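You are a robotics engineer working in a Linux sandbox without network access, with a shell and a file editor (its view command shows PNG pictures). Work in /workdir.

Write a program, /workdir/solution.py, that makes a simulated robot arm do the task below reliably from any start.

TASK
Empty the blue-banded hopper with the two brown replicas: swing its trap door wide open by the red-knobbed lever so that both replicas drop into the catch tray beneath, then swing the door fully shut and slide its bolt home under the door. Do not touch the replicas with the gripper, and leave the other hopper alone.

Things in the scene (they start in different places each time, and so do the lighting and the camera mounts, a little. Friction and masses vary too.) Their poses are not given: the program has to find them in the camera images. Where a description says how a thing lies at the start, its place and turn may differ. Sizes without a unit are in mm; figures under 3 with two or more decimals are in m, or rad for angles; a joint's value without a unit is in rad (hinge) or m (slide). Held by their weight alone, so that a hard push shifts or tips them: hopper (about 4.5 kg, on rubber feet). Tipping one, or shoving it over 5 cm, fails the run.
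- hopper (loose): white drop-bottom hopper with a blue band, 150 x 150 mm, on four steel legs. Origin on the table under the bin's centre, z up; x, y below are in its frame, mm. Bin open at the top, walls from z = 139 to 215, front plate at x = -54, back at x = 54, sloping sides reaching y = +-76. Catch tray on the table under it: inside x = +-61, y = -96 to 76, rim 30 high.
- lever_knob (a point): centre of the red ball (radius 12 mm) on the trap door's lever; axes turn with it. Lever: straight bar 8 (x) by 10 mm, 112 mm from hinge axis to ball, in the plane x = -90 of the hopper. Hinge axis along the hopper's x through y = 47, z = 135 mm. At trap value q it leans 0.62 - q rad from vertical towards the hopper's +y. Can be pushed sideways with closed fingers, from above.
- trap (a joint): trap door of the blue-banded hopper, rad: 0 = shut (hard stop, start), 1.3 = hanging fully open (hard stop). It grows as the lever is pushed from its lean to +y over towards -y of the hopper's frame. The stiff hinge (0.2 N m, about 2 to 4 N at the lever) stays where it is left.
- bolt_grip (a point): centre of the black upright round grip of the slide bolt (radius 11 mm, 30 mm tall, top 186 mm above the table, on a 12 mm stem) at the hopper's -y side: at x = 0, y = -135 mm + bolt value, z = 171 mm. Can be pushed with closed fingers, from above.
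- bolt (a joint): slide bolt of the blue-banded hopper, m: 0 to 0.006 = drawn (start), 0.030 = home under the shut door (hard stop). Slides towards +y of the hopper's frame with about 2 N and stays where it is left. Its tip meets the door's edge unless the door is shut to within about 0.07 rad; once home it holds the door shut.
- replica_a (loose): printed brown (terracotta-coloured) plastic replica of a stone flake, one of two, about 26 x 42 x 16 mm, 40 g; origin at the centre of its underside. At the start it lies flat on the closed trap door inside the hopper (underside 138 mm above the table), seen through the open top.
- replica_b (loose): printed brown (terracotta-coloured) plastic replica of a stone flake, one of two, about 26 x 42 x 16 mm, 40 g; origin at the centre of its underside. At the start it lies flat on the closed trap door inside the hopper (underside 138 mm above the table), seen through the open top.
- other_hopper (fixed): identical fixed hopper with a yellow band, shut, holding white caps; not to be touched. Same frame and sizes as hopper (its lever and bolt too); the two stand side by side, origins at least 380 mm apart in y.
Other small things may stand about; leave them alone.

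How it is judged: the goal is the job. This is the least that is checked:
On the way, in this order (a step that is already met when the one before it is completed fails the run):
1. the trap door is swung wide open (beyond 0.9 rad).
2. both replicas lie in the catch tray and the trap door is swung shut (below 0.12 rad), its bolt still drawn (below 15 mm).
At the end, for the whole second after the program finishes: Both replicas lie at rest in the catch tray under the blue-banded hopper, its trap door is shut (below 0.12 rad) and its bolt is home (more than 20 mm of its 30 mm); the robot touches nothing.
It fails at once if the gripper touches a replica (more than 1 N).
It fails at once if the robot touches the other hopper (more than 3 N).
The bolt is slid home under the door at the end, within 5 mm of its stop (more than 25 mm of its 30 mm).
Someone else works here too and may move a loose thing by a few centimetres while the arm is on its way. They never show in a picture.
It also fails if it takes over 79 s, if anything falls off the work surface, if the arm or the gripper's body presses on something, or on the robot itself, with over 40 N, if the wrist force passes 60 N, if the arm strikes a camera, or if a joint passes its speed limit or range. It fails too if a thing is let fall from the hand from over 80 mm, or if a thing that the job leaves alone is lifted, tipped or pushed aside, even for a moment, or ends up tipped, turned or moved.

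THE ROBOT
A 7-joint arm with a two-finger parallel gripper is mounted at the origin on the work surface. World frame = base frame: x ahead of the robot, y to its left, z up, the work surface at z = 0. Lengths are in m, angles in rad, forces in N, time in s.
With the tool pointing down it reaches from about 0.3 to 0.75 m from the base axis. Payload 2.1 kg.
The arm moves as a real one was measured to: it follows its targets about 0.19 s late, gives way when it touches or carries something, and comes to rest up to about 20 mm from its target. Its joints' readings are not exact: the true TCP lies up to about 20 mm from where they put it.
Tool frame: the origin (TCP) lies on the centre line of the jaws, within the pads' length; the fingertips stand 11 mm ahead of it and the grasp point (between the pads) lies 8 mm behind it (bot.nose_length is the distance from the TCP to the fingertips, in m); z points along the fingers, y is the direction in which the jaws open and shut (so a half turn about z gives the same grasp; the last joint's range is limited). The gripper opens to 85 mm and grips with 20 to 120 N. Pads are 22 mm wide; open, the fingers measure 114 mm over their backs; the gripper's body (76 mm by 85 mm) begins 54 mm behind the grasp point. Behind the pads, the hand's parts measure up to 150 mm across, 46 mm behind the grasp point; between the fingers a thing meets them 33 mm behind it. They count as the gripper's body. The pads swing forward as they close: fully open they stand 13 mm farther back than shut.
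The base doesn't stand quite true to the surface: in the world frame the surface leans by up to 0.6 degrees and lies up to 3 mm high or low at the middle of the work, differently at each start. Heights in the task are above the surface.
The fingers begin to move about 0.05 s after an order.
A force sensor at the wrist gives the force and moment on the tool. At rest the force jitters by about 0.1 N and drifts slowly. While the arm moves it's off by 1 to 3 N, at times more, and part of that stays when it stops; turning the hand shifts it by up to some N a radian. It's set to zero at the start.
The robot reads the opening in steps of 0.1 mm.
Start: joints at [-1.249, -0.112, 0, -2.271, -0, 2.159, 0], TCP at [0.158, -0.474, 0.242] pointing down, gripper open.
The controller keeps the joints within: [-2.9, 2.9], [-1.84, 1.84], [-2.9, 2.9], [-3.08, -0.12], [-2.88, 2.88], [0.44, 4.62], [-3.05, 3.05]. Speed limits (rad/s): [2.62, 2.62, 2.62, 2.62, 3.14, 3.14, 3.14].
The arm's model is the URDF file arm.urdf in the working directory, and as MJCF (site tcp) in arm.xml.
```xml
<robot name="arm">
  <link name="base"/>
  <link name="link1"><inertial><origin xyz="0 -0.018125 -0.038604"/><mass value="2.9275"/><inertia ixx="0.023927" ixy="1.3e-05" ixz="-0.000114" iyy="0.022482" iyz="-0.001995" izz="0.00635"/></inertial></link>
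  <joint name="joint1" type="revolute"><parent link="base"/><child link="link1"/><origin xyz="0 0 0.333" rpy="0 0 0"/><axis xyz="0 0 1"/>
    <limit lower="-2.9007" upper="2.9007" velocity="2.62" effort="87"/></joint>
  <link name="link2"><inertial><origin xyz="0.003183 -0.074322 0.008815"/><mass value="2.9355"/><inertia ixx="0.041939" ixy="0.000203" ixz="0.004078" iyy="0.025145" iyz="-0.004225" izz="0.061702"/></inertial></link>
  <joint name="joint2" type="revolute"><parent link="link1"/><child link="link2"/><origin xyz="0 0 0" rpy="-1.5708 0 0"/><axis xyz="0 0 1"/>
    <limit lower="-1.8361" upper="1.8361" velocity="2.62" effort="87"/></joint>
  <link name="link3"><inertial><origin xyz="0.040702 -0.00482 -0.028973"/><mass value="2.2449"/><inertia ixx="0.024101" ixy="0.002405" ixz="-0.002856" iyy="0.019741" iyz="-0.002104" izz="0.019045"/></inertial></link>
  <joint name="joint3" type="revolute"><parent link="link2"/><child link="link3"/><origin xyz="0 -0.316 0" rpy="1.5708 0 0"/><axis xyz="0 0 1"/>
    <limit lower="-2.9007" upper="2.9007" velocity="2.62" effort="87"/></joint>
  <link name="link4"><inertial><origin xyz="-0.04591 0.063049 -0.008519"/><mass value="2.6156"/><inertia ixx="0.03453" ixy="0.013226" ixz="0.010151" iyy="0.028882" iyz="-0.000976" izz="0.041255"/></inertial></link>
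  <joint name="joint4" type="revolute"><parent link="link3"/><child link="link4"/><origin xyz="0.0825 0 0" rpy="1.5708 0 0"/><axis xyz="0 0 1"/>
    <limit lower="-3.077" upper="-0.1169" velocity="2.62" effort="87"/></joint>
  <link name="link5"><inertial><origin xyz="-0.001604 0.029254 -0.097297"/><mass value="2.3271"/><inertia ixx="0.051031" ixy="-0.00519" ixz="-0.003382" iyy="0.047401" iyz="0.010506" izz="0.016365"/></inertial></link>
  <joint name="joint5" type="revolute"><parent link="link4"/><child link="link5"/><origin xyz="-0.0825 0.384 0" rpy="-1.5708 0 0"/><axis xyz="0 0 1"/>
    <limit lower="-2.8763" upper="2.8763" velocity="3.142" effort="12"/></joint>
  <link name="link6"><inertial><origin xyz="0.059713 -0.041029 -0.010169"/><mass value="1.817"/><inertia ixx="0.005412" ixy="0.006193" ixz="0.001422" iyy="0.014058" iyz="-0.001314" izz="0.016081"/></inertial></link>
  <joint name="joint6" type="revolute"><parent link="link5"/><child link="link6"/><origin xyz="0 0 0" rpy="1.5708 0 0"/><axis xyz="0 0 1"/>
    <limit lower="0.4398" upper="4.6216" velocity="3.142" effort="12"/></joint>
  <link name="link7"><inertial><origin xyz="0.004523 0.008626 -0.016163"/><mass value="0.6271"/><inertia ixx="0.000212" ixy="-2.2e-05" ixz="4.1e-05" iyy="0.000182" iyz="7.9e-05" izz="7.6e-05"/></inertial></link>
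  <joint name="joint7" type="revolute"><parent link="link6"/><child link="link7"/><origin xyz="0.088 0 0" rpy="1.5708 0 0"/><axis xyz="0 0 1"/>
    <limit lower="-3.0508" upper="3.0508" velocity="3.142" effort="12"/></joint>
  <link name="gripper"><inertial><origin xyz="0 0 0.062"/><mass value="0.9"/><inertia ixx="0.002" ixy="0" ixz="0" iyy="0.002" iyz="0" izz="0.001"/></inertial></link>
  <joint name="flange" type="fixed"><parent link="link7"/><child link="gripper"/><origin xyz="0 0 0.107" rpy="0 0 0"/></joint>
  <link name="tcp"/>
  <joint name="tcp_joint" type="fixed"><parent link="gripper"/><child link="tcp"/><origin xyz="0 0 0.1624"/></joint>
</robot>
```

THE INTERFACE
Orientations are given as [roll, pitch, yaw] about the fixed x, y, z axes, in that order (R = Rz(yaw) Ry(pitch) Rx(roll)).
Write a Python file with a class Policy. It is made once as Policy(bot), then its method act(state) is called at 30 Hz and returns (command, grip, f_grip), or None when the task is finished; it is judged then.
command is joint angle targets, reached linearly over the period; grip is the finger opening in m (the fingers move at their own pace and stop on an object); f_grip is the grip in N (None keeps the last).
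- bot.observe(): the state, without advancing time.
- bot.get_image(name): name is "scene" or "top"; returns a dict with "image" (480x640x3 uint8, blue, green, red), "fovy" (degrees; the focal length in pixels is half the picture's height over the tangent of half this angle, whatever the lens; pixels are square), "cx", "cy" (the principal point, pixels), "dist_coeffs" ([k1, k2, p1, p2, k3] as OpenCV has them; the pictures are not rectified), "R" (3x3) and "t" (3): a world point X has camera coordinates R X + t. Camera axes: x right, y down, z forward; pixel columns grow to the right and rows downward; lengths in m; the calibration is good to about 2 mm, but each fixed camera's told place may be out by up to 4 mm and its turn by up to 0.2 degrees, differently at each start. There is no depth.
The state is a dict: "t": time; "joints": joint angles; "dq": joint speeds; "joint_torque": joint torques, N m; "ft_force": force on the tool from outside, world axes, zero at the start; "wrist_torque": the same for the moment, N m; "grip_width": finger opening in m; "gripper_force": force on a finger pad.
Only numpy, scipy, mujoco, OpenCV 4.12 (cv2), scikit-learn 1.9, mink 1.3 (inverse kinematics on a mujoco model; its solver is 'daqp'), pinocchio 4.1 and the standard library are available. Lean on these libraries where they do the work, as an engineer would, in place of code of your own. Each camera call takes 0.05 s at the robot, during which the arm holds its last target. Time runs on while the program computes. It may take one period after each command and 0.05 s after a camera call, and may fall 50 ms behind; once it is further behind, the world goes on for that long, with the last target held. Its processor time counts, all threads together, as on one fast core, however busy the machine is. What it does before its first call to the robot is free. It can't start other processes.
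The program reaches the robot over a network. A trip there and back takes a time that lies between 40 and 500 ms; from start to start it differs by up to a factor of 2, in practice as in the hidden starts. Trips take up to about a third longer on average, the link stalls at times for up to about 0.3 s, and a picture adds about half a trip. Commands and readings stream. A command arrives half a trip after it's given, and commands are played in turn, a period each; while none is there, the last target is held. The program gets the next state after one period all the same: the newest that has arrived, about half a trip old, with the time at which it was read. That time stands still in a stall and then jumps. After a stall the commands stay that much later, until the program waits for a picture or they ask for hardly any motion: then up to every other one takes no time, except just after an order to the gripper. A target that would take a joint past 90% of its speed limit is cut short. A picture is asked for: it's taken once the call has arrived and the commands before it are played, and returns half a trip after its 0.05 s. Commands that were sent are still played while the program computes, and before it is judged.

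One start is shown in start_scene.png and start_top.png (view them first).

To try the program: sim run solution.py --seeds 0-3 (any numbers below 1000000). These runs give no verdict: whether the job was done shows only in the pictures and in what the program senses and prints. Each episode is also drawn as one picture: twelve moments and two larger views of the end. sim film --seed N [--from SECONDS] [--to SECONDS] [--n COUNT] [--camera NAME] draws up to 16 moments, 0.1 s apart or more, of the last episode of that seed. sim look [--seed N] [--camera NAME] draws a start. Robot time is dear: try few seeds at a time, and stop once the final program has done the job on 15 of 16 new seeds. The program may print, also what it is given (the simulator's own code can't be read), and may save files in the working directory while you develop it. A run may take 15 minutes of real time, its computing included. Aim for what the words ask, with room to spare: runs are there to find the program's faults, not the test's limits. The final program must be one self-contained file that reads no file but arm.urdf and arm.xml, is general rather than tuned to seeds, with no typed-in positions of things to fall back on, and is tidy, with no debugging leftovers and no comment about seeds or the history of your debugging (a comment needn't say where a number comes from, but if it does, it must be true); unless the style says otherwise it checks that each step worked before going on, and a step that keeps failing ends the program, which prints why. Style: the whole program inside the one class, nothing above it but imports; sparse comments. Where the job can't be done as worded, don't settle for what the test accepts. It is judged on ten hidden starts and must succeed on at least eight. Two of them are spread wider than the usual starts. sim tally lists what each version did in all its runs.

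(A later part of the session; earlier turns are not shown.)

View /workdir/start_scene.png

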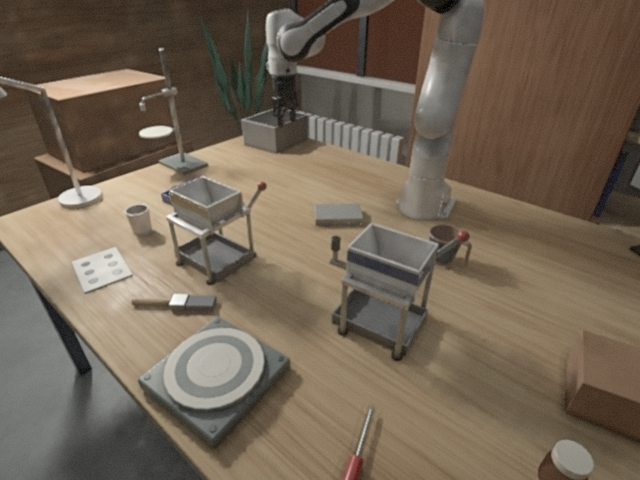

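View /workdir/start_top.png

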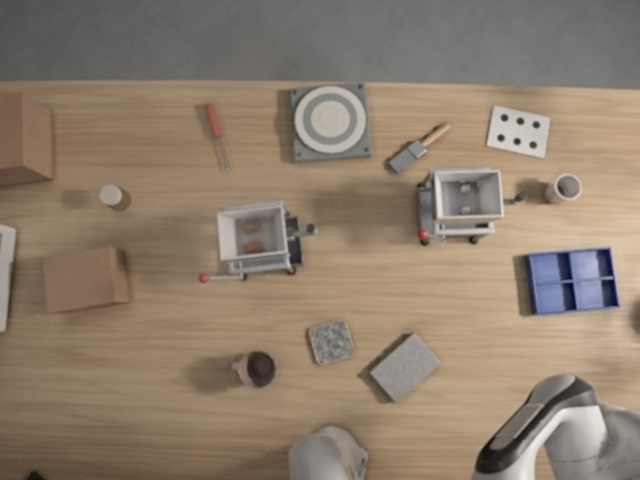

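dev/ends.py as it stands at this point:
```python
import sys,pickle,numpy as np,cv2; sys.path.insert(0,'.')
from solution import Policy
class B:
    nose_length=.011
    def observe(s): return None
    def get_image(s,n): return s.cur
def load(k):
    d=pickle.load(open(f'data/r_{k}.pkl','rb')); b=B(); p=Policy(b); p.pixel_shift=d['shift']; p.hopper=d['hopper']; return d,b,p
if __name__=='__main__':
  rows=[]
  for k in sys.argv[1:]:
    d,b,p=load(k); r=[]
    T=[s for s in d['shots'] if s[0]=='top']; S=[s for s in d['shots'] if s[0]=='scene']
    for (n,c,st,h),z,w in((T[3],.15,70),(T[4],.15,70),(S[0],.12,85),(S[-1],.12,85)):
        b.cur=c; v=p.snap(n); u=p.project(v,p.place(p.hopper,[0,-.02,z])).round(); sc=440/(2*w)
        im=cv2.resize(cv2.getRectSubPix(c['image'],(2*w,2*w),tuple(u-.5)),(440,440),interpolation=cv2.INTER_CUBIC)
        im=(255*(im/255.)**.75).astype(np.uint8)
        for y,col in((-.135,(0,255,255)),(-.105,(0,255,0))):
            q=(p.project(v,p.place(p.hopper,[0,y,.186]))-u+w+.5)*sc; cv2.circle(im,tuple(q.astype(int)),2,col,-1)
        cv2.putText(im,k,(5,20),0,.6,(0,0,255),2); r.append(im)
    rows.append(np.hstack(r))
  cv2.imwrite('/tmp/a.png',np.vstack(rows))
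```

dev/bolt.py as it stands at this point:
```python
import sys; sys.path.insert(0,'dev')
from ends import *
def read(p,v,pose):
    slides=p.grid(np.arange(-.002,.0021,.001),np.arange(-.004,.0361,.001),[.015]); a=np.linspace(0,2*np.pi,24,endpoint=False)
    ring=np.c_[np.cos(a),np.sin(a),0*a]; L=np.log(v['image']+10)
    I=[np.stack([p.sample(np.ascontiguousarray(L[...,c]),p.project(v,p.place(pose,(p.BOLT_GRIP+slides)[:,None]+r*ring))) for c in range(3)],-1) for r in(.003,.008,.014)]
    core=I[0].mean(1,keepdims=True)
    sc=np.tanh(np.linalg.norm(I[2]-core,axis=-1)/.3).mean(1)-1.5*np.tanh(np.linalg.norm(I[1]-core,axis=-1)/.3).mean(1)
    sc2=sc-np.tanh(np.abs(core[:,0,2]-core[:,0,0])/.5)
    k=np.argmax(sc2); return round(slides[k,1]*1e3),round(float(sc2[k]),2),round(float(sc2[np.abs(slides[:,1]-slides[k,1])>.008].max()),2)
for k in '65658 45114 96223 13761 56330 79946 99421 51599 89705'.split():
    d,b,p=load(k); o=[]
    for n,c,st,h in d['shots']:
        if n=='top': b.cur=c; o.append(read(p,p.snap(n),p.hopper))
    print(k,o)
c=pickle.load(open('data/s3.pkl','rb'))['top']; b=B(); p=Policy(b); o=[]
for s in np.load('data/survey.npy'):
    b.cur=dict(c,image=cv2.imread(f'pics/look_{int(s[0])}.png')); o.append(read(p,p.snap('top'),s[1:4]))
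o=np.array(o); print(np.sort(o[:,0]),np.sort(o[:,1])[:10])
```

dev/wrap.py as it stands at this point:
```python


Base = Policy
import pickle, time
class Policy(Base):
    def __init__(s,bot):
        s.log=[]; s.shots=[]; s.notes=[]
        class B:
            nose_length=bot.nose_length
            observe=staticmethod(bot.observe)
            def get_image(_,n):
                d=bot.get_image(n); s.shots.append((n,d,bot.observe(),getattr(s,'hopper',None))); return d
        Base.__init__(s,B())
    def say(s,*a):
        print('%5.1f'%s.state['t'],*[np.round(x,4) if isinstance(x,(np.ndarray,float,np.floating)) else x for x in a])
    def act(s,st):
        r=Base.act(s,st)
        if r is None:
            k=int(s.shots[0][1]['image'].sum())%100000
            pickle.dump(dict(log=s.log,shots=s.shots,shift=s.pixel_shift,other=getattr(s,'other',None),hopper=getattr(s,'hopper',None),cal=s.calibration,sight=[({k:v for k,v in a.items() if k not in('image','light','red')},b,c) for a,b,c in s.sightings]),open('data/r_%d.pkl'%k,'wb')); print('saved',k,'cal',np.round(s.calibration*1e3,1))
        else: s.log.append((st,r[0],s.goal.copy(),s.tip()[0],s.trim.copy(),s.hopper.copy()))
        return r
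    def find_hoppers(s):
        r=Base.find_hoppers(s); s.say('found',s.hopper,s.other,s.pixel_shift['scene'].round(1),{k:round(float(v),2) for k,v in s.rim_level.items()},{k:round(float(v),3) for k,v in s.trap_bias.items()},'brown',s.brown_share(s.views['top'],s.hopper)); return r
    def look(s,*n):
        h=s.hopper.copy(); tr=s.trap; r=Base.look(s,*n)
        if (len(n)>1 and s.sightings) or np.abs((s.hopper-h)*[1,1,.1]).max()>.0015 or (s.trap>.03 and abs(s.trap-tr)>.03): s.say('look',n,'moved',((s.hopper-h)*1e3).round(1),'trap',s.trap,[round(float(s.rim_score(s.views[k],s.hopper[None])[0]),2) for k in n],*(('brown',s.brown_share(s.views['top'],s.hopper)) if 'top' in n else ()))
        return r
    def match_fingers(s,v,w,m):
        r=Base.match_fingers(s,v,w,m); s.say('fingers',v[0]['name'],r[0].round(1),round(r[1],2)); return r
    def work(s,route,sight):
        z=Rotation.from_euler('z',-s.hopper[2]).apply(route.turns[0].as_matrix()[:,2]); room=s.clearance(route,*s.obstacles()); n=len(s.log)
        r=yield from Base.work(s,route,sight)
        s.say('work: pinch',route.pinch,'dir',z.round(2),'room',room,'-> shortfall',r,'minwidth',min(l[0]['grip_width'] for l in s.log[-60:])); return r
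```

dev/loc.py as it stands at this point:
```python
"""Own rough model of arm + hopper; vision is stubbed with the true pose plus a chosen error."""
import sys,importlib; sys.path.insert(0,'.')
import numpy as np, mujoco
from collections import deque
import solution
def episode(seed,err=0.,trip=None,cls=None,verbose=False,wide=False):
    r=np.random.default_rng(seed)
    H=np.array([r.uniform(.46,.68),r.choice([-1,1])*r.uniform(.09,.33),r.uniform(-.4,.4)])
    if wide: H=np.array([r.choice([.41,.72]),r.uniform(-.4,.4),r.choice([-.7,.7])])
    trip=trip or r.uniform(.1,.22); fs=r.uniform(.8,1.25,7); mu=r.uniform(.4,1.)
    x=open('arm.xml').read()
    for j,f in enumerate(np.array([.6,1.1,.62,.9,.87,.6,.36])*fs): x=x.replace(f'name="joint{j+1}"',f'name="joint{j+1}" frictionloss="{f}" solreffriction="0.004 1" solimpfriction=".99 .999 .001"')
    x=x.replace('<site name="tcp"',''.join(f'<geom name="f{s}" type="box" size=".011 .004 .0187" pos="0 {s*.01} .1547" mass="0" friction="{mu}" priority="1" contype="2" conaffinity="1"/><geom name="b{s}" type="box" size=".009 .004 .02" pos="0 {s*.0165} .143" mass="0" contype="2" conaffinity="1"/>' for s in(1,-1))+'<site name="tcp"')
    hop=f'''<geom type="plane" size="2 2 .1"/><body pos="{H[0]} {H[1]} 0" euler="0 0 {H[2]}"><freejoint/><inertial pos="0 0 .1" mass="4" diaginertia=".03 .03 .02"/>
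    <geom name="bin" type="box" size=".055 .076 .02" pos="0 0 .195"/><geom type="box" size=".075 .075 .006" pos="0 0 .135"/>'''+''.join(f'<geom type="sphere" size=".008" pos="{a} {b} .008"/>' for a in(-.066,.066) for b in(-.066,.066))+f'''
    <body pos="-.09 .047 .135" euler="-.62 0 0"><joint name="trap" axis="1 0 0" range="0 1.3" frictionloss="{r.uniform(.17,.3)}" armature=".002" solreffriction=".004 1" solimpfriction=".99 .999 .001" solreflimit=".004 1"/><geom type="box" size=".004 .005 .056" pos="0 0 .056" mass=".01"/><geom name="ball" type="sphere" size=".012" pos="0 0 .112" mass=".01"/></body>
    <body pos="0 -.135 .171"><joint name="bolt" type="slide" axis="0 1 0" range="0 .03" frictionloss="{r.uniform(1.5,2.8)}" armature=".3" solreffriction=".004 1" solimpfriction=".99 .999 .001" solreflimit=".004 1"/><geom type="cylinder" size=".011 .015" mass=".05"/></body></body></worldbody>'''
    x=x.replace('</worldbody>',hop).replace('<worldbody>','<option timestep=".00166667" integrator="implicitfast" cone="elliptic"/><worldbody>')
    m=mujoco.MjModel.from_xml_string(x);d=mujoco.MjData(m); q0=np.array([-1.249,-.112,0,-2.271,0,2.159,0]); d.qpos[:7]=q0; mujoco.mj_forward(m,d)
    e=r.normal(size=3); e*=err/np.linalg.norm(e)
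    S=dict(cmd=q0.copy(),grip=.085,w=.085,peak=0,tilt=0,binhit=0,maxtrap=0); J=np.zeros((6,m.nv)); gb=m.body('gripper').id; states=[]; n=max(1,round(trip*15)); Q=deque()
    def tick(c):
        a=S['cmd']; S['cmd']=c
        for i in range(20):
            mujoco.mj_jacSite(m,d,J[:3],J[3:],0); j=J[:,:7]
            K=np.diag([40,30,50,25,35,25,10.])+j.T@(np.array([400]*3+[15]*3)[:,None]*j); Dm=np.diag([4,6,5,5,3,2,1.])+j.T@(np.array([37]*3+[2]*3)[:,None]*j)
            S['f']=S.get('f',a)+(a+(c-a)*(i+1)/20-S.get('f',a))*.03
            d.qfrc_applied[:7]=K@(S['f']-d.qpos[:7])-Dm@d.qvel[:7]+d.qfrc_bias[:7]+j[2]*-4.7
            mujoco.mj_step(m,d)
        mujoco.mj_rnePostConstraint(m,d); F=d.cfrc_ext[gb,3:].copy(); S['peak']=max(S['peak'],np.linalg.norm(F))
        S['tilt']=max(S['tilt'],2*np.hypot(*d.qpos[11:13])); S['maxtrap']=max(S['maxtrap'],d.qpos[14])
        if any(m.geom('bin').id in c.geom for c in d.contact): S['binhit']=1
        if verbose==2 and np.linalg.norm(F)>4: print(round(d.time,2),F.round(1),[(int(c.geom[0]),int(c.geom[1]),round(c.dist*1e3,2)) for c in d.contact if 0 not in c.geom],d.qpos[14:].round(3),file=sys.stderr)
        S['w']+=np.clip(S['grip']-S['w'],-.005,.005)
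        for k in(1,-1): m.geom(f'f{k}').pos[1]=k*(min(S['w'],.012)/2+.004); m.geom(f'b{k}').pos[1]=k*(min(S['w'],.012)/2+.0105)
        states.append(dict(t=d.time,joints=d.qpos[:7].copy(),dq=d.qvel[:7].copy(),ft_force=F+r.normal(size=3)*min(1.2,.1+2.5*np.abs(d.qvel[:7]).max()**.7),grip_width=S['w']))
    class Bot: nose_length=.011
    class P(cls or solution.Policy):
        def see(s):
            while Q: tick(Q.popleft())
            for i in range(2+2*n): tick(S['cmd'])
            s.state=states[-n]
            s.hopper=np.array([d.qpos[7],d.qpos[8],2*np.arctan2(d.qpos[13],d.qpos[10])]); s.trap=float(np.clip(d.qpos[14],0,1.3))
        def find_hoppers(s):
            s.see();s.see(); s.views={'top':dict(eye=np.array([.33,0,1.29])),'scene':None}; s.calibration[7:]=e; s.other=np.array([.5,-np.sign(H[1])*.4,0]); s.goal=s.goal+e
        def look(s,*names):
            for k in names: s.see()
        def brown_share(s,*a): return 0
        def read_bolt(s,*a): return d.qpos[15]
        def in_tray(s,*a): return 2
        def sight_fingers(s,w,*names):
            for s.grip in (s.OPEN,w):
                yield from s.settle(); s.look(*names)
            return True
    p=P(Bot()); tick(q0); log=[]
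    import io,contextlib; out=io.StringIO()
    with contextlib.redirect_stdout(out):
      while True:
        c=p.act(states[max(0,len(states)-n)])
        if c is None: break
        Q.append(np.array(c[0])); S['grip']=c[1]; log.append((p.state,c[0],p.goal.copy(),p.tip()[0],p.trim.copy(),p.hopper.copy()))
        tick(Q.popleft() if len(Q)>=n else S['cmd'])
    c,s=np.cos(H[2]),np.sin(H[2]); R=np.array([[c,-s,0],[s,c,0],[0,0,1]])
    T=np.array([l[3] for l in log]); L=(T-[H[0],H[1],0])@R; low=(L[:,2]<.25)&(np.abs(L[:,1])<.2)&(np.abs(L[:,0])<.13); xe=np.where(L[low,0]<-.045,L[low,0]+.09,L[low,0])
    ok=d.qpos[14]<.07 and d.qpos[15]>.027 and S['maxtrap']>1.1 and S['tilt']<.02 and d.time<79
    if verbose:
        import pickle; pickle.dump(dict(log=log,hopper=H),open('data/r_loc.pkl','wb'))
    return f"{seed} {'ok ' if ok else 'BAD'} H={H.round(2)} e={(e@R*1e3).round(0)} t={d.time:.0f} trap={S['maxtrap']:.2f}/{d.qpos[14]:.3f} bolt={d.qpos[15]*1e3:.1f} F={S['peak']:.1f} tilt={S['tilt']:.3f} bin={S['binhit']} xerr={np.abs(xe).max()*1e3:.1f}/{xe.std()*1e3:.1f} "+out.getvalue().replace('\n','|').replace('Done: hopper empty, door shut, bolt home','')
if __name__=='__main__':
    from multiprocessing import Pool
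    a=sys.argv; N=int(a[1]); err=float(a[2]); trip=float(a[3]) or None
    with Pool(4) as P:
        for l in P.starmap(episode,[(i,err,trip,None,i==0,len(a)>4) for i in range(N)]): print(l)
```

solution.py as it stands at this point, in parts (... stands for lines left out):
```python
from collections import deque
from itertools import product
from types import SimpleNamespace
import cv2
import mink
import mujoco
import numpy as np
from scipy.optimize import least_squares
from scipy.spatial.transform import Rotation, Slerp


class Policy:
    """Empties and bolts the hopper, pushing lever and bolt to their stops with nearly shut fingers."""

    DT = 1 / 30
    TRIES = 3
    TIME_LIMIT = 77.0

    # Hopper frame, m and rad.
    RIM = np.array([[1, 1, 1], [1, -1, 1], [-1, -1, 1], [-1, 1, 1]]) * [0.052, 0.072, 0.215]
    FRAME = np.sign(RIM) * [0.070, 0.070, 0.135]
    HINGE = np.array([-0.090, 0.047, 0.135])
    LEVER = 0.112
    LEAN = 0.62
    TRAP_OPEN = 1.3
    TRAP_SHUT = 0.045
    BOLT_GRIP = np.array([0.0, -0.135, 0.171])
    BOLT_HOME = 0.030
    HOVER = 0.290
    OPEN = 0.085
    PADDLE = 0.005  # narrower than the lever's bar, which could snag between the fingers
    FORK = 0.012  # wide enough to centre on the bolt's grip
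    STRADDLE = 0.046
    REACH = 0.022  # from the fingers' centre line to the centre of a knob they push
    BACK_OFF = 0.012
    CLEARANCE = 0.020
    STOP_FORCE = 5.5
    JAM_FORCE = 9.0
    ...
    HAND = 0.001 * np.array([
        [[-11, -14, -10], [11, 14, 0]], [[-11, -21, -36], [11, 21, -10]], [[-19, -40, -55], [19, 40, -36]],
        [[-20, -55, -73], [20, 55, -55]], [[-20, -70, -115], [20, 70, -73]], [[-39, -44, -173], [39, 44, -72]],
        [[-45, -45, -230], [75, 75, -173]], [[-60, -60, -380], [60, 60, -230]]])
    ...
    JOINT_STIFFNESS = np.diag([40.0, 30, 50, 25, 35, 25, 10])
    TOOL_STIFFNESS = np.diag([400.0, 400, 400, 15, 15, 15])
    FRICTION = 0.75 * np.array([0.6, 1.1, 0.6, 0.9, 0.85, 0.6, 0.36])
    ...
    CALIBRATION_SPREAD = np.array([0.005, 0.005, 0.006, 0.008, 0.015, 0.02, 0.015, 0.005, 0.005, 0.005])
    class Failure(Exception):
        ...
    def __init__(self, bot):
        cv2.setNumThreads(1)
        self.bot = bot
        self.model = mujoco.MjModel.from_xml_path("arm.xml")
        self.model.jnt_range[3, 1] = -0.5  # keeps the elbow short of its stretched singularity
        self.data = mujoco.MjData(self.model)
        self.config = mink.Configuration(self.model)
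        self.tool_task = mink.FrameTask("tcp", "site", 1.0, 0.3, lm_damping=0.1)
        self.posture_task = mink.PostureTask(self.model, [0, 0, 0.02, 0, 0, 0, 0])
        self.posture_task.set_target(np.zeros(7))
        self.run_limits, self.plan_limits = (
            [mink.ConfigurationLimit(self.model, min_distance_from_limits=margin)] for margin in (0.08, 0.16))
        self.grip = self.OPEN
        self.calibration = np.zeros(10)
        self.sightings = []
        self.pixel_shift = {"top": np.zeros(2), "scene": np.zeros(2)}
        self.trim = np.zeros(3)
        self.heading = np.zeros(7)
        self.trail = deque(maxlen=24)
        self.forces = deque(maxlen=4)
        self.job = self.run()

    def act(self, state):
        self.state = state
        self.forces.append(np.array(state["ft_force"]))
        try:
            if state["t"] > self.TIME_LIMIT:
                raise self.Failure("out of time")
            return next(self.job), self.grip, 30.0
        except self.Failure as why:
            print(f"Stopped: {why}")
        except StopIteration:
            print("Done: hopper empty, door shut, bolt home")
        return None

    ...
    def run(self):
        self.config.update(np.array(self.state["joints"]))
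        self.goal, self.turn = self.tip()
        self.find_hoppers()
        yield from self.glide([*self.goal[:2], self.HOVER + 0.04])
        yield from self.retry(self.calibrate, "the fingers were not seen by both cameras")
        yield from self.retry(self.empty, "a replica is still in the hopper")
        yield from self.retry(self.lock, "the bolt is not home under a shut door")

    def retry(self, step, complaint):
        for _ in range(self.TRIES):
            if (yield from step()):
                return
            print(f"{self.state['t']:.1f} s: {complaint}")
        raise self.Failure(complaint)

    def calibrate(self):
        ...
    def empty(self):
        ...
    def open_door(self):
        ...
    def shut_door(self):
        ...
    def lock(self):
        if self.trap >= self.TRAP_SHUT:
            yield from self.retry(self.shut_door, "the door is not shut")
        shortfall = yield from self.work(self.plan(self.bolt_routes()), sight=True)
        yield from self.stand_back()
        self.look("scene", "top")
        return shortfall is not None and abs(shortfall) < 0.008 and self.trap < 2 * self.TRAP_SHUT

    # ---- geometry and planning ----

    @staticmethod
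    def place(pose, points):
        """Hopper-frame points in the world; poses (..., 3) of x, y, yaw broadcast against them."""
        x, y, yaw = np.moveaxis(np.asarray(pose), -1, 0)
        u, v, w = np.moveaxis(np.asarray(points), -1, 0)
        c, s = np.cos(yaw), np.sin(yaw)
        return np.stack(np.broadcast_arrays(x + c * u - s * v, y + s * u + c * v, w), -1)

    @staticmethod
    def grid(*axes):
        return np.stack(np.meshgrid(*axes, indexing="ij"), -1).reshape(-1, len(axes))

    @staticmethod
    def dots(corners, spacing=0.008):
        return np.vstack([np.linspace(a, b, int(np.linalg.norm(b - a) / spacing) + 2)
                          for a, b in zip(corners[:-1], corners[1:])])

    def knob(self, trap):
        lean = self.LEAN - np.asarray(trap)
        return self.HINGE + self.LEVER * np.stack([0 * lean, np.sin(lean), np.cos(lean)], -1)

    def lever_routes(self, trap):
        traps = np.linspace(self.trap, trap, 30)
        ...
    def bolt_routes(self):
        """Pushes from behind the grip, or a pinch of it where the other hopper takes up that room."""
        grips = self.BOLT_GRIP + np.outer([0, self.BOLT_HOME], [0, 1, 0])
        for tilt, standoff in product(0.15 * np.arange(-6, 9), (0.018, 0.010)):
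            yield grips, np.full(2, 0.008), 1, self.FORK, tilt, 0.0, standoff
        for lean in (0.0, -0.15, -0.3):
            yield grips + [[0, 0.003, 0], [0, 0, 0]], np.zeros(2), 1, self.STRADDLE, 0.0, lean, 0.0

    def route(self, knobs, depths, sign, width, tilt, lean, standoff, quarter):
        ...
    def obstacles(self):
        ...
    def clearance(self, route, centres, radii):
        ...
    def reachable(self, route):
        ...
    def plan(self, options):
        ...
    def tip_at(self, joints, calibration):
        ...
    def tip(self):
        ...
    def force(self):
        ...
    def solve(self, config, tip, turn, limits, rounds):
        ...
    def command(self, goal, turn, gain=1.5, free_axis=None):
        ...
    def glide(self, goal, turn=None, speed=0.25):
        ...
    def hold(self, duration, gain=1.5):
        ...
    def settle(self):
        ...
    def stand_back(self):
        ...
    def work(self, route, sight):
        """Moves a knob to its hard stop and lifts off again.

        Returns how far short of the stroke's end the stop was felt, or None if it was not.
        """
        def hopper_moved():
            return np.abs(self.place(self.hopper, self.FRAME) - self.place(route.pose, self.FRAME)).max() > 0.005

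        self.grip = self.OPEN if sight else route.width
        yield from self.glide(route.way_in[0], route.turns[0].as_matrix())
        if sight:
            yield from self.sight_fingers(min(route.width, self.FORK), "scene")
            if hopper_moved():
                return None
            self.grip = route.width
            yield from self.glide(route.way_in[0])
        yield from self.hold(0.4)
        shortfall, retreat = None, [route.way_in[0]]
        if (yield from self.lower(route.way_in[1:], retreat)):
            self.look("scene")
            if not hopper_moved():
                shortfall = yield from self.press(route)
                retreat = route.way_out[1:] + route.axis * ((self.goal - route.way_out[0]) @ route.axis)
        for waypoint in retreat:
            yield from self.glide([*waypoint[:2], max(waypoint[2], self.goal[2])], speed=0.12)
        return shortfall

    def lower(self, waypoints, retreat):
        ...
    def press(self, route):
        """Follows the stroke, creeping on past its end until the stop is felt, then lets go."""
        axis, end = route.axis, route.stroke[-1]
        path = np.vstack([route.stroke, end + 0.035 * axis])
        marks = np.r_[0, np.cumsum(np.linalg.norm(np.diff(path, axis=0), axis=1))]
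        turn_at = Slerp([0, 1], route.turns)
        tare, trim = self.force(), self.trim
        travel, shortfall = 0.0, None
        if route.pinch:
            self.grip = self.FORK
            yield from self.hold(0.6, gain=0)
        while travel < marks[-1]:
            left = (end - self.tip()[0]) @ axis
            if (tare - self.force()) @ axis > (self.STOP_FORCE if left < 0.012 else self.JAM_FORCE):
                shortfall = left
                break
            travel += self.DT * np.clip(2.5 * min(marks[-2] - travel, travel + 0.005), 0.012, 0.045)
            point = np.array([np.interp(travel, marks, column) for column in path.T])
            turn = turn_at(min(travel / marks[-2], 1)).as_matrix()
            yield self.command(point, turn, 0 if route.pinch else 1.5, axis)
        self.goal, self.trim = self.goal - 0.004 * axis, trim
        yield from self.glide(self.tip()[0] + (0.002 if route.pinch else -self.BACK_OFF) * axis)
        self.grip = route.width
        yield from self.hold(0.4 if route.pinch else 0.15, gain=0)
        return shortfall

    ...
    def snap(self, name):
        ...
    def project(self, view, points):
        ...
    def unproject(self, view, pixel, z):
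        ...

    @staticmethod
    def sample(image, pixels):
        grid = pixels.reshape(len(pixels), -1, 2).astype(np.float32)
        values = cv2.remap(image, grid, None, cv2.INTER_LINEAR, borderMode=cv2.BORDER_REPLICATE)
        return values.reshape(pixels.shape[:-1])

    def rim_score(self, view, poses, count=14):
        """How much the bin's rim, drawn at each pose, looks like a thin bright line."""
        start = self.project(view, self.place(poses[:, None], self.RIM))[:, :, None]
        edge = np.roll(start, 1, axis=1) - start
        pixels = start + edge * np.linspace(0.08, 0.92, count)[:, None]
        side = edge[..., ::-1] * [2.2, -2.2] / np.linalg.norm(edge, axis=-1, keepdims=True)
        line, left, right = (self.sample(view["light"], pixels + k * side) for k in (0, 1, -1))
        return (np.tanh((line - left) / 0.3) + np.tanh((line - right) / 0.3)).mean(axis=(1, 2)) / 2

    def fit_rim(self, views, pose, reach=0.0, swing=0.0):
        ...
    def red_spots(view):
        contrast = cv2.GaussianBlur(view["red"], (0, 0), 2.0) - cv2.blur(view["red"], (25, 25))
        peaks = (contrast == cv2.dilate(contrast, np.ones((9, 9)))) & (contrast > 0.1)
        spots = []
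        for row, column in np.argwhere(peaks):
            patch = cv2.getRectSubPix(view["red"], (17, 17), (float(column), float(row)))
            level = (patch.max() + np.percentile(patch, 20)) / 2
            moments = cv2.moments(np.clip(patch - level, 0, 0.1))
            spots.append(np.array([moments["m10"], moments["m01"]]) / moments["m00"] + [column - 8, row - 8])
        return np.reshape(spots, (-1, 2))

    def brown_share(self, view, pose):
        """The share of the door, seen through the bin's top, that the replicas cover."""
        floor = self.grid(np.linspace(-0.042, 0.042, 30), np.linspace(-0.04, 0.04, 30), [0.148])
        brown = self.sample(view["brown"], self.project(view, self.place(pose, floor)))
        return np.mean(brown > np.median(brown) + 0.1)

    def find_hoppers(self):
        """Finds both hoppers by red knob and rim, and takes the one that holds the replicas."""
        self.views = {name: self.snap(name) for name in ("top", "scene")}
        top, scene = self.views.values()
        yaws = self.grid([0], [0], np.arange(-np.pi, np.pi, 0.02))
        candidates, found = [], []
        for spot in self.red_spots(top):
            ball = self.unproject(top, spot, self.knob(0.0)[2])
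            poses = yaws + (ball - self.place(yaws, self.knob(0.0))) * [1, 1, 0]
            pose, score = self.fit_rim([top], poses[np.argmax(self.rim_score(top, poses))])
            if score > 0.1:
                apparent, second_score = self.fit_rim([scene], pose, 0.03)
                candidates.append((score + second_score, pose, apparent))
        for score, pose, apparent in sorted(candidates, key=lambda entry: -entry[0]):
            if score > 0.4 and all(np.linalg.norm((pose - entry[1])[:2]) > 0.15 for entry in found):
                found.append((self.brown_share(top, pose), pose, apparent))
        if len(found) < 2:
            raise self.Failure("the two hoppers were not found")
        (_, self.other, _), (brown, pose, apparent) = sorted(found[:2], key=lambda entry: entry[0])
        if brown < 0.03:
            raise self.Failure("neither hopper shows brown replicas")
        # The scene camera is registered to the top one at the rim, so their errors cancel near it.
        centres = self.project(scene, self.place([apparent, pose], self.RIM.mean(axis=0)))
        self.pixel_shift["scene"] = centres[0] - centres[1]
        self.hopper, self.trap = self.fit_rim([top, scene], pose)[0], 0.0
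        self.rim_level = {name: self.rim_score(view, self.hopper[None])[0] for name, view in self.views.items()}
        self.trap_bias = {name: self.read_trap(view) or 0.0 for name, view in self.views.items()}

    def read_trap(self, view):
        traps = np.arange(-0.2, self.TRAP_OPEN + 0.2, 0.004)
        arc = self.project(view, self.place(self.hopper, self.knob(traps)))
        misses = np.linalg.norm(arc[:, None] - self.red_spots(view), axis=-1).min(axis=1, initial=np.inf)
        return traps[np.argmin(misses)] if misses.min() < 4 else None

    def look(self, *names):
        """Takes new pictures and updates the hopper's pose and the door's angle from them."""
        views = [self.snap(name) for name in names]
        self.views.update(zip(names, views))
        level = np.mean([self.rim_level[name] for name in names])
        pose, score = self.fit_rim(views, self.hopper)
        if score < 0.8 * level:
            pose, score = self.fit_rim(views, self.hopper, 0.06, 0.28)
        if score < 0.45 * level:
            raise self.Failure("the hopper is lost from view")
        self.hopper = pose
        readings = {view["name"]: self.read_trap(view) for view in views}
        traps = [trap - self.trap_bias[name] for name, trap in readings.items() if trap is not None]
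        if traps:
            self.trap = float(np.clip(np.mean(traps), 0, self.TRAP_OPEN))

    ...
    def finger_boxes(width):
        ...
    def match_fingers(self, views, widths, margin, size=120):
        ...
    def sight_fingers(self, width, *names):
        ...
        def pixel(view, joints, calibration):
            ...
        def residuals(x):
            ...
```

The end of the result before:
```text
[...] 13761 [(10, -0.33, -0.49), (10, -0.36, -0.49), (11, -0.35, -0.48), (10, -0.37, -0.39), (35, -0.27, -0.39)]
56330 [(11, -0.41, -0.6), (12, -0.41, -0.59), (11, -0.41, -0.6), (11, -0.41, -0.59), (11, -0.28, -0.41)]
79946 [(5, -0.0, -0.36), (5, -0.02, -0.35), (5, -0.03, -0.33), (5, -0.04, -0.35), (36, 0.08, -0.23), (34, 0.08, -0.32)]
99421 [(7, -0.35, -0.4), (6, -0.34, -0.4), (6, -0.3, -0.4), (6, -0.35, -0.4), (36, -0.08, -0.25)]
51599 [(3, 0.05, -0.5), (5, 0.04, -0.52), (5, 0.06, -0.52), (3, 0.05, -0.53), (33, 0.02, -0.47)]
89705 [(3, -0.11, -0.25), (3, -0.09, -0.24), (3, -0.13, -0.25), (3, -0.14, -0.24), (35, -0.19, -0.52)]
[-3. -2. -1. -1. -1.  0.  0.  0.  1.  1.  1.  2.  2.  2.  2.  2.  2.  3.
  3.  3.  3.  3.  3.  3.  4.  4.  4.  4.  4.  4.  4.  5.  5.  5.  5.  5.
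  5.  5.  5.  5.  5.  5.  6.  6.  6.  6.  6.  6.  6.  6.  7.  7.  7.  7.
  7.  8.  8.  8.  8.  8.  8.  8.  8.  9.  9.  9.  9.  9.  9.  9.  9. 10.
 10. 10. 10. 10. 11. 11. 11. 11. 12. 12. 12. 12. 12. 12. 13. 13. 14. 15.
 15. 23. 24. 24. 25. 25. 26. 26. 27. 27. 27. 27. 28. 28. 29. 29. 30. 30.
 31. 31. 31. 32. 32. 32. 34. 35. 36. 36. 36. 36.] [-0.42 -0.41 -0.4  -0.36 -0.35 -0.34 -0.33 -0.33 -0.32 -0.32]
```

```bash
cd /workdir; export OMP_NUM_THREADS=1; cat > dev/bolt.py <<'E'
import sys; sys.path.insert(0,'dev')
from ends import *
def travel(p,a,pa,b,pb):
    body=np.vstack([p.BOLT_GRIP+p.grid(np.linspace(-.009,.009,7),np.linspace(-.012,.012,9),[z]) for z in(.014,-.01,-.035)])
    S=np.arange(0,.036,.001)
    def col(v,pose,pts):
        px=p.project(v,p.place(pose,pts)).astype(np.float32); return np.log(cv2.remap(v['image'],px,None,cv2.INTER_LINEAR)+10)
    A=col(a,pa,body[None]); Bb=col(b,pb,body+S[:,None,None]*[0,1,0])
    w=np.linalg.norm(A[0]-Bb[0],axis=-1)**2+1e-4
    e=(np.linalg.norm(Bb-A,axis=-1)*w).sum(1)/w.sum(); k=np.argmin(e)
    return round(S[k]*1e3),round(float(e[k]),2),round(float(e[np.abs(S-S[k])>.007].min()),2)
for k in sys.argv[1:]:
    d,b,p=load(k); V=[]
    for n,c,st,h in d['shots']:
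        if n=='top': b.cur=c; V.append(p.snap(n))
    print(k,[travel(p,V[3],p.hopper,v,p.hopper) for v in V])
E
python dev/bolt.py 65658 45114 96223 13761 56330 79946 99421 51599 89705
```

```text
65658 [(0, 0.04, 0.29), (0, 0.04, 0.48), (0, 0.03, 0.46), (0, 0.0, 0.37), (27, 0.08, 0.19)]
45114 [(0, 0.07, 0.6), (0, 0.05, 0.53), (0, 0.05, 0.56), (0, 0.0, 0.41), (27, 0.15, 0.49)]
96223 [(0, 0.25, 0.44), (0, 0.03, 0.37), (0, 0.03, 0.38), (0, 0.0, 0.41), (26, 0.05, 0.41)]
13761 [(0, 0.06, 0.45), (0, 0.04, 0.36), (0, 0.06, 0.52), (0, 0.0, 0.46), (25, 0.09, 0.41)]
56330 [(0, 0.09, 0.49), (0, 0.04, 0.52), (0, 0.03, 0.48), (0, 0.0, 0.45), (26, 0.13, 0.47)]
79946 [(0, 0.03, 0.21), (0, 0.02, 0.22), (0, 0.03, 0.21), (0, 0.0, 0.24), (28, 0.17, 0.36), (28, 0.16, 0.35)]
99421 [(0, 0.07, 0.53), (0, 0.02, 0.54), (0, 0.04, 0.51), (0, 0.0, 0.58), (30, 0.11, 0.61)]
51599 [(0, 0.05, 0.2), (0, 0.04, 0.25), (1, 0.04, 0.25), (0, 0.0, 0.29), (30, 0.09, 0.33)]
89705 [(0, 0.04, 0.39), (0, 0.03, 0.43), (0, 0.02, 0.41), (0, 0.0, 0.39), (29, 0.06, 0.31)]
```

```bash
cd /workdir; export OMP_NUM_THREADS=1; python - <<'E'
s=open('solution.py').read()
def rep(a,b):
    global s
    assert s.count(a)==1,(s.count(a),a)
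    s=s.replace(a,b)
def between(a,b,new):
    global s
    i=s.index(a); j=s.index(b,i); s=s[:i]+new+s[j:]
rep("    TIME_LIMIT = 77.0\n","    LAST_RETRY = 61.0  # s; a later try would not end in time\n")
rep('''            if state["t"] > self.TIME_LIMIT:
                raise self.Failure("out of time")
''','')
rep('''            print(f"{self.state['t']:.1f} s: {complaint}")
''','''            print(f"{self.state['t']:.1f} s: {complaint}")
            if self.state["t"] > self.LAST_RETRY:
                break
''')
rep('''        yield from self.retry(self.lock, "the bolt is not home under a shut door")
''','''        if not self.tray_filled():
            print("The hopper is empty, but the scene camera shows no replica in the tray")
        self.drawn_bolt = self.views["top"], self.hopper
        yield from self.retry(self.lock, "the bolt is not home under a shut door")
''')
rep('''        return shortfall is not None and abs(shortfall) < 0.008 and self.trap < 2 * self.TRAP_SHUT
''','''        self.slid = self.read_bolt()
        return stopped and self.slid > 0.021 and self.trap < 2 * self.TRAP_SHUT
''')
rep("shortfall = yield from self.work(self.plan(self.bolt_routes())","stopped = yield from self.work(self.plan(self.bolt_routes())")
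rep("        self.sightings = []\n","        self.sightings = []\n        self.slid = 0.0\n")
rep('''        for lean in (0.0, -0.15, -0.3):
            yield grips + [[0, 0.003, 0], [0, 0, 0]], np.zeros(2), 1, self.STRADDLE, 0.0, lean, 0.0
''','''        tops = grips + [[0, 0.001 + min(self.slid, 0.025), 0.009], [0, 0, 0.009]]
        for lean in (0.0, -0.15, -0.3, -0.45):
            yield tops, np.full(2, 0.009), 1, self.STRADDLE, 0.0, lean, 0.0
''')
between('        """Moves a knob to its hard stop','        def hopper_moved','''        """Moves a knob along its route and lifts off again; True if the hard stop was felt."""
''')
rep("            if hopper_moved():\n                return None","            if hopper_moved():\n                return False")
rep("shortfall, retreat = None,","stopped, retreat = False,")
rep("shortfall = yield from self.press(route)","stopped = yield from self.press(route)")
rep("speed=0.12)\n        return shortfall","speed=0.1)\n        return stopped")
rep('''        tare, trim = self.force(), self.trim
        travel, shortfall = 0.0, None
''','''        tare, travel, stopped = self.force(), 0.0, False
''')
rep('''            left = (end - self.tip()[0]) @ axis
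            if (tare - self.force()) @ axis > (self.STOP_FORCE if left < 0.012 else self.JAM_FORCE):
                shortfall = left
''','''            at_end = (end - self.tip()[0]) @ axis < 0.012
            if (tare - self.force()) @ axis > (self.STOP_FORCE if at_end else self.JAM_FORCE):
                stopped = at_end
''')
rep("        self.goal, self.trim = self.goal - 0.004 * axis, trim\n","        self.goal = self.goal - 0.004 * axis\n")
rep("gain=0)\n        return shortfall","gain=0)\n        return stopped")
between("    @staticmethod\n    def sample","    def rim_score",'''    @staticmethod
    def sample(image, pixels):
        grid = pixels.reshape(len(pixels), -1, 2).astype(np.float32)
        values = cv2.remap(image, grid, None, cv2.INTER_LINEAR, borderMode=cv2.BORDER_REPLICATE)
        return values.reshape(pixels.shape[:-1] + image.shape[2:])

    def values_at(self, view, layer, pose, points):
        return self.sample(view[layer], self.project(view, self.place(pose, points)))

''')
rep("self.sample(view[\"brown\"], self.project(view, self.place(pose, floor)))","self.values_at(view, \"brown\", pose, floor)")
rep('''        contrast = cv2.GaussianBlur(view["red"]''','''        """Centres of the small red patches in a picture, reddest first."""
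        contrast = cv2.GaussianBlur(view["red"]''')
rep("in np.argwhere(peaks):","in np.argwhere(peaks)[np.argsort(-contrast[peaks])]:")
rep("        return np.reshape(spots, (-1, 2))\n","        return spots\n")
rep('''        misses = np.linalg.norm(arc[:, None] - self.red_spots(view), axis=-1).min(axis=1, initial=np.inf)
        return traps[np.argmin(misses)] if misses.min() < 4 else None
''','''        for spot in self.red_spots(view):
            misses = np.linalg.norm(arc - spot, axis=1)
            if misses.min() < 4:
                return traps[np.argmin(misses)]
        return None

    def read_bolt(self):
        """How far the bolt's grip has slid in the top view since the picture of it drawn."""
        body = self.BOLT_GRIP + self.grid(np.linspace(-0.009, 0.009, 7), np.linspace(-0.012, 0.012, 9),
                                          [0.014, -0.010, -0.035])
        slides = self.grid([0], np.arange(0, 0.036, 0.001), [0])
        view, pose = self.drawn_bolt
        before = self.values_at(view, "image", pose, body)
        after = self.values_at(self.views["top"], "image", self.hopper, body + slides[:, None])
        misfit = np.linalg.norm(np.log((after + 10) / (before + 10)), axis=-1)
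        return slides[np.argmin(misfit @ (misfit[0] ** 2 + 1e-4)), 1]

    def tray_filled(self):
        floor = self.grid(np.linspace(-0.055, 0.055, 30), np.linspace(-0.095, 0.04, 30), [0.015])
        view, pose = self.empty_tray
        gain = self.values_at(self.views["scene"], "brown", self.hopper, floor) - self.values_at(view, "brown", pose, floor)
        return np.mean(gain > 0.12) > 0.01
''')
rep("        self.rim_level = {","        self.empty_tray = scene, self.hopper\n        self.rim_level = {")
between("        level = np.mean([self.rim_level","            raise self.Failure(\"the hopper is lost",'''        fits = self.fit_rim(views, self.hopper), self.fit_rim(views, self.hopper, 0.06, 0.28)
        pose, score = max(fits, key=lambda fit: fit[1])
        if score < 0.45 * np.mean([self.rim_level[name] for name in names]):
''')
open('solution.py','w').write(s)
w=open('dev/wrap.py').read()
w=w.replace("'-> shortfall',r,","'-> stop',r,'ymax-end',max((l[3]-route.stroke[-1])@route.axis for l in s.log[n:] if l[3][2]<.245),")
w+='''    def read_bolt(s):
        r=Base.read_bolt(s); s.say('bolt slid',r); return r
'''
open('dev/wrap.py','w').write(w)
l=open('dev/loc.py').read()
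l=l.replace("def in_tray(s,*a): return 2","def tray_filled(s): return True")
l=l.replace("        tick(Q.popleft() if","""        if shove and d.time>shove:
            shove=0; a=r.uniform(0,6.3); d.qpos[7:9]+=.03*np.array([np.cos(a),np.sin(a)])
        tick(Q.popleft() if""").replace("wide=False):","wide=False,shove=0):")
l=l.replace("len(a)>4) for","a[4:]==['w'],[2,4,6,7.5,8.5,9.5,10.3,33,35,37][i%10]*(a[4:]==['s'])) for")
open('dev/loc.py','w').write(l)
E
python dev/loc.py 20 .003 0 s; python dev/plans.py | grep -v "room 2"
cat > dev/marg.py <<'E'
import sys; sys.path.insert(0,'dev')
from ends import *
for k in sys.argv[1:]:
    d,b,p=load(k); S=[s for s in d['shots'] if s[0]=='scene']; b.cur=S[0][1]; v0=p.snap('scene'); o=[]
    floor = p.grid(np.linspace(-0.055, 0.055, 30), np.linspace(-0.095, 0.04, 30), [0.015])
    for s in S[1:]:
        b.cur=s[1]; o.append(round(float(np.mean(p.values_at(p.snap('scene'),'brown',p.hopper,floor)-p.values_at(v0,'brown',p.hopper,floor)>.12)),3))
    log=d['log']; G=np.array([l[2] for l in log]); F=np.array([l[0]['ft_force'] for l in log]); Fm=np.array([F[max(0,i-3):i+1].mean(0) for i in range(len(F))])
    dz=np.diff(G[:,2]); r=[]; i=0
    while i<len(dz):
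        if G[i,2]>.2895 and G[i+1,2]<=.2895 and G[min(i+40,len(G)-1),2]<.22:
            r.append((round(np.linalg.norm(Fm[i:i+50]-Fm[i-3],axis=1).max(),1),round(np.linalg.norm(Fm[i+55]-Fm[i-3]),1))); i+=60
        i+=1
    print(k,'tray',o,'descent noise',[tuple(map(float,x)) for x in r])
E
python dev/marg.py 65658 45114 96223 13761 56330 79946 99421 51599 89705
```

```text
0 ok  H=[ 0.6   0.1  -0.39] e=[-1. -2. -1.] t=47 trap=1.30/-0.000 bolt=30.0 F=7.1 tilt=0.001 bin=0 xerr=5.4/1.1 |
1 ok  H=[0.57 0.12 0.36] e=[ 3. -1. -1.] t=45 trap=1.30/-0.000 bolt=30.0 F=6.6 tilt=0.001 bin=0 xerr=23.3/1.6 |
2 ok  H=[ 0.52 -0.29 -0.33] e=[-1.  2. -2.] t=51 trap=1.30/-0.000 bolt=30.0 F=6.8 tilt=0.001 bin=0 xerr=5.8/1.0 9.4 s: the door is not wide open||
3 ok  H=[ 0.48 -0.28  0.07] e=[-2.  2. -1.] t=49 trap=1.30/-0.000 bolt=30.0 F=19.5 tilt=0.001 bin=0 xerr=15.0/2.9 10.5 s: the door is not wide open||
4 ok  H=[ 0.67  0.32 -0.34] e=[ 3. -1.  1.] t=52 trap=1.30/-0.000 bolt=30.0 F=7.4 tilt=0.001 bin=0 xerr=11.9/1.0 12.2 s: the door is not wide open||
5 ok  H=[ 0.64 -0.21 -0.17] e=[-2. -1. -2.] t=52 trap=1.30/-0.000 bolt=30.0 F=8.9 tilt=0.001 bin=0 xerr=32.3/8.2 12.7 s: the door is not wide open||
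6 ok  H=[ 0.58  0.18 -0.1 ] e=[ 1. -1.  3.] t=55 trap=1.30/-0.000 bolt=30.0 F=6.8 tilt=0.001 bin=0 xerr=30.8/8.0 14.8 s: the door is not wide open||
7 ok  H=[ 0.6   0.28 -0.22] e=[ 2. -2. -1.] t=51 trap=1.30/-0.000 bolt=30.0 F=6.9 tilt=0.001 bin=0 xerr=30.9/13.4 38.0 s: the bolt is not home under a shut door||
8 ok  H=[ 0.53 -0.17  0.23] e=[ 1. -0.  3.] t=56 trap=1.30/-0.000 bolt=30.0 F=7.2 tilt=0.001 bin=0 xerr=24.3/9.0 42.1 s: the bolt is not home under a shut door||
9 ok  H=[0.65 0.23 0.22] e=[ 0. -1.  3.] t=57 trap=1.30/-0.000 bolt=30.0 F=6.7 tilt=0.001 bin=0 xerr=29.1/12.6 41.6 s: the bolt is not home under a shut door||
10 ok  H=[ 0.67 -0.29 -0.28] e=[-2. -0. -3.] t=47 trap=1.30/-0.000 bolt=30.0 F=8.6 tilt=0.001 bin=0 xerr=18.2/1.5 |
11 ok  H=[ 0.49  0.23 -0.38] e=[ 0.  3. -1.] t=45 trap=1.30/-0.000 bolt=30.0 F=6.6 tilt=0.001 bin=0 xerr=2.9/0.6 |
12 ok  H=[ 0.52  0.14 -0.26] e=[2. 2. 1.] t=45 trap=1.30/-0.000 bolt=30.0 F=6.6 tilt=0.001 bin=0 xerr=20.9/1.0 |
13 ok  H=[ 0.65  0.28 -0.19] e=[-1. -1. -3.] t=50 trap=1.30/-0.000 bolt=30.0 F=6.6 tilt=0.001 bin=0 xerr=34.1/0.9 11.3 s: the door is not wide open||
14 ok  H=[0.64 0.26 0.29] e=[-0. -3.  2.] t=53 trap=1.30/-0.000 bolt=30.0 F=6.9 tilt=0.001 bin=0 xerr=5.7/1.1 12.1 s: the door is not wide open||
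15 ok  H=[ 0.61  0.17 -0.36] e=[0. 1. 3.] t=50 trap=1.30/-0.000 bolt=30.0 F=7.0 tilt=0.001 bin=0 xerr=27.4/0.8 11.0 s: the door is not wide open||
16 ok  H=[ 0.58  0.11 -0.12] e=[2. 2. 1.] t=55 trap=1.30/-0.000 bolt=30.0 F=8.5 tilt=0.001 bin=0 xerr=27.4/6.8 14.4 s: the door is not wide open||
17 ok  H=[ 0.65 -0.22 -0.11] e=[ 1. -1.  3.] t=52 trap=1.30/-0.000 bolt=30.0 F=6.8 tilt=0.001 bin=0 xerr=6.2/1.5 37.4 s: the bolt is not home under a shut door||
18 ok  H=[ 0.55 -0.16 -0.33] e=[ 0.  3. -1.] t=56 trap=1.30/-0.000 bolt=30.0 F=8.9 tilt=0.001 bin=0 xerr=22.5/9.0 41.6 s: the bolt is not home under a shut door||
19 ok  H=[ 0.55 -0.16 -0.35] e=[ 2. -1. -2.] t=59 trap=1.30/-0.000 bolt=30.0 F=6.5 tilt=0.001 bin=0 xerr=19.6/7.7 45.1 s: the bolt is not home under a shut door||
15 [ 0.52  0.15  0.1   0.63 -0.11  0.26] bolt room 19.0 tilt 0.00 lean -0.30 standoff 0 cpu 0.32
37 [ 0.48  0.12  0.07  0.56 -0.22 -0.03] bolt room 19.0 tilt 0.00 lean -0.00 standoff 0 cpu 0.19
40 [ 0.59  0.11 -0.03  0.65 -0.17 -0.01] bolt room 12.6 tilt 0.00 lean -0.30 standoff 0 cpu 0.41
41 [ 0.6   0.09  0.09  0.54 -0.18  0.01] bolt room 19.0 tilt 0.00 lean -0.00 standoff 0 cpu 0.21
42 [ 0.57  0.16  0.21  0.58 -0.12 -0.27] bolt room 13.5 tilt -0.30 lean -0.00 standoff 10 cpu 0.45
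49 [ 0.42  0.1  -0.08  0.52 -0.24 -0.07] bolt room 19.0 tilt 0.00 lean -0.00 standoff 0 cpu 0.19
64 [ 0.64 -0.08  0.05  0.52  0.22 -0.02] open room 19.9 tilt -0.00 lean -0.00 standoff 18 cpu 0.02
89 [ 0.47  0.12 -0.03  0.49 -0.21 -0.43] bolt room 19.0 tilt 0.00 lean -0.15 standoff 0 cpu 0.24
99 [ 0.61  0.09 -0.1   0.5  -0.15 -0.14] bolt room 19.0 tilt 0.00 lean -0.00 standoff 0 cpu 0.22
102 [ 0.51  0.13  0.05  0.56 -0.22 -0.16] bolt room 19.4 tilt -0.45 lean 0.00 standoff 18 cpu 0.14
115 [ 0.52  0.1   0.05  0.65 -0.17 -0.01] bolt room 8.4 tilt 0.00 lean -0.45 standoff 0 cpu 0.42
open [(0, 0), (4, 0), (7, 0), (10, 0), (15, 2)] pinch 0 cpu 0.47
shut [(0, 0), (4, 0), (7, 0), (10, 0), (15, 0)] pinch 0 cpu 0.03
bolt [(0, 4), (4, 4), (7, 4), (10, 10), (15, 15)] pinch 54 cpu 0.46
[[ 0.    0.42  0.1  -0.08  0.45 -0.15 -0.11]
 [ 0.    0.59  0.11 -0.03  0.65 -0.16 -0.24]
 [ 0.    0.51  0.12  0.09  0.58 -0.12 -0.27]
 [ 0.    0.6   0.09  0.09  0.65 -0.17 -0.01]]
65658 tray [0.0, 0.0, 0.0, 0.0, 0.0, 0.193, 0.197, 0.193, 0.196, 0.197, 0.196, 0.196] descent noise [(1.3, 0.3), (1.3, 0.3), (1.4, 0.3)]
45114 tray [0.0, 0.0, 0.0, 0.0, 0.0, 0.192, 0.191, 0.181, 0.183, 0.182, 0.183, 0.186] descent noise [(1.4, 0.0), (1.5, 0.8), (1.3, 1.2)]
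96223 tray [0.0, 0.0, 0.0, 0.0, 0.0, 0.163, 0.164, 0.168, 0.168, 0.167, 0.169, 0.168] descent noise [(1.6, 0.2), (1.1, 0.3), (2.0, 0.7)]
13761 tray [0.0, 0.0, 0.0, 0.0, 0.0, 0.157, 0.15, 0.15, 0.152, 0.153, 0.156, 0.153] descent noise [(1.4, 0.4), (1.0, 0.1), (1.4, 0.5)]
56330 tray [0.0, 0.0, 0.0, 0.0, 0.0, 0.097, 0.1, 0.098, 0.1, 0.099, 0.1, 0.106] descent noise [(1.2, 0.2), (1.1, 0.5), (1.4, 0.6)]
79946 tray [0.0, 0.0, 0.0, 0.0, 0.0, 0.143, 0.142, 0.168, 0.17, 0.168, 0.158, 0.169, 0.163, 0.17, 0.161, 0.162, 0.17, 0.162, 0.164] descent noise [(2.0, 0.8), (1.9, 0.8), (1.2, 0.8), (1.5, 0.8), (1.4, 0.4)]
99421 tray [0.0, 0.0, 0.0, 0.0, 0.0, 0.196, 0.196, 0.202, 0.2, 0.203, 0.2, 0.204] descent noise [(1.1, 0.5), (2.5, 1.6), (1.1, 0.3)]
51599 tray [0.0, 0.0, 0.0, 0.0, 0.0, 0.182, 0.179, 0.186, 0.182, 0.186, 0.188, 0.182] descent noise [(1.3, 0.3), (2.2, 0.6), (1.5, 0.6)]
89705 tray [0.0, 0.0, 0.0, 0.0, 0.0, 0.139, 0.142, 0.148, 0.15, 0.148, 0.142, 0.148] descent noise [(1.5, 0.3), (2.0, 1.2), (1.3, 0.6)]
```

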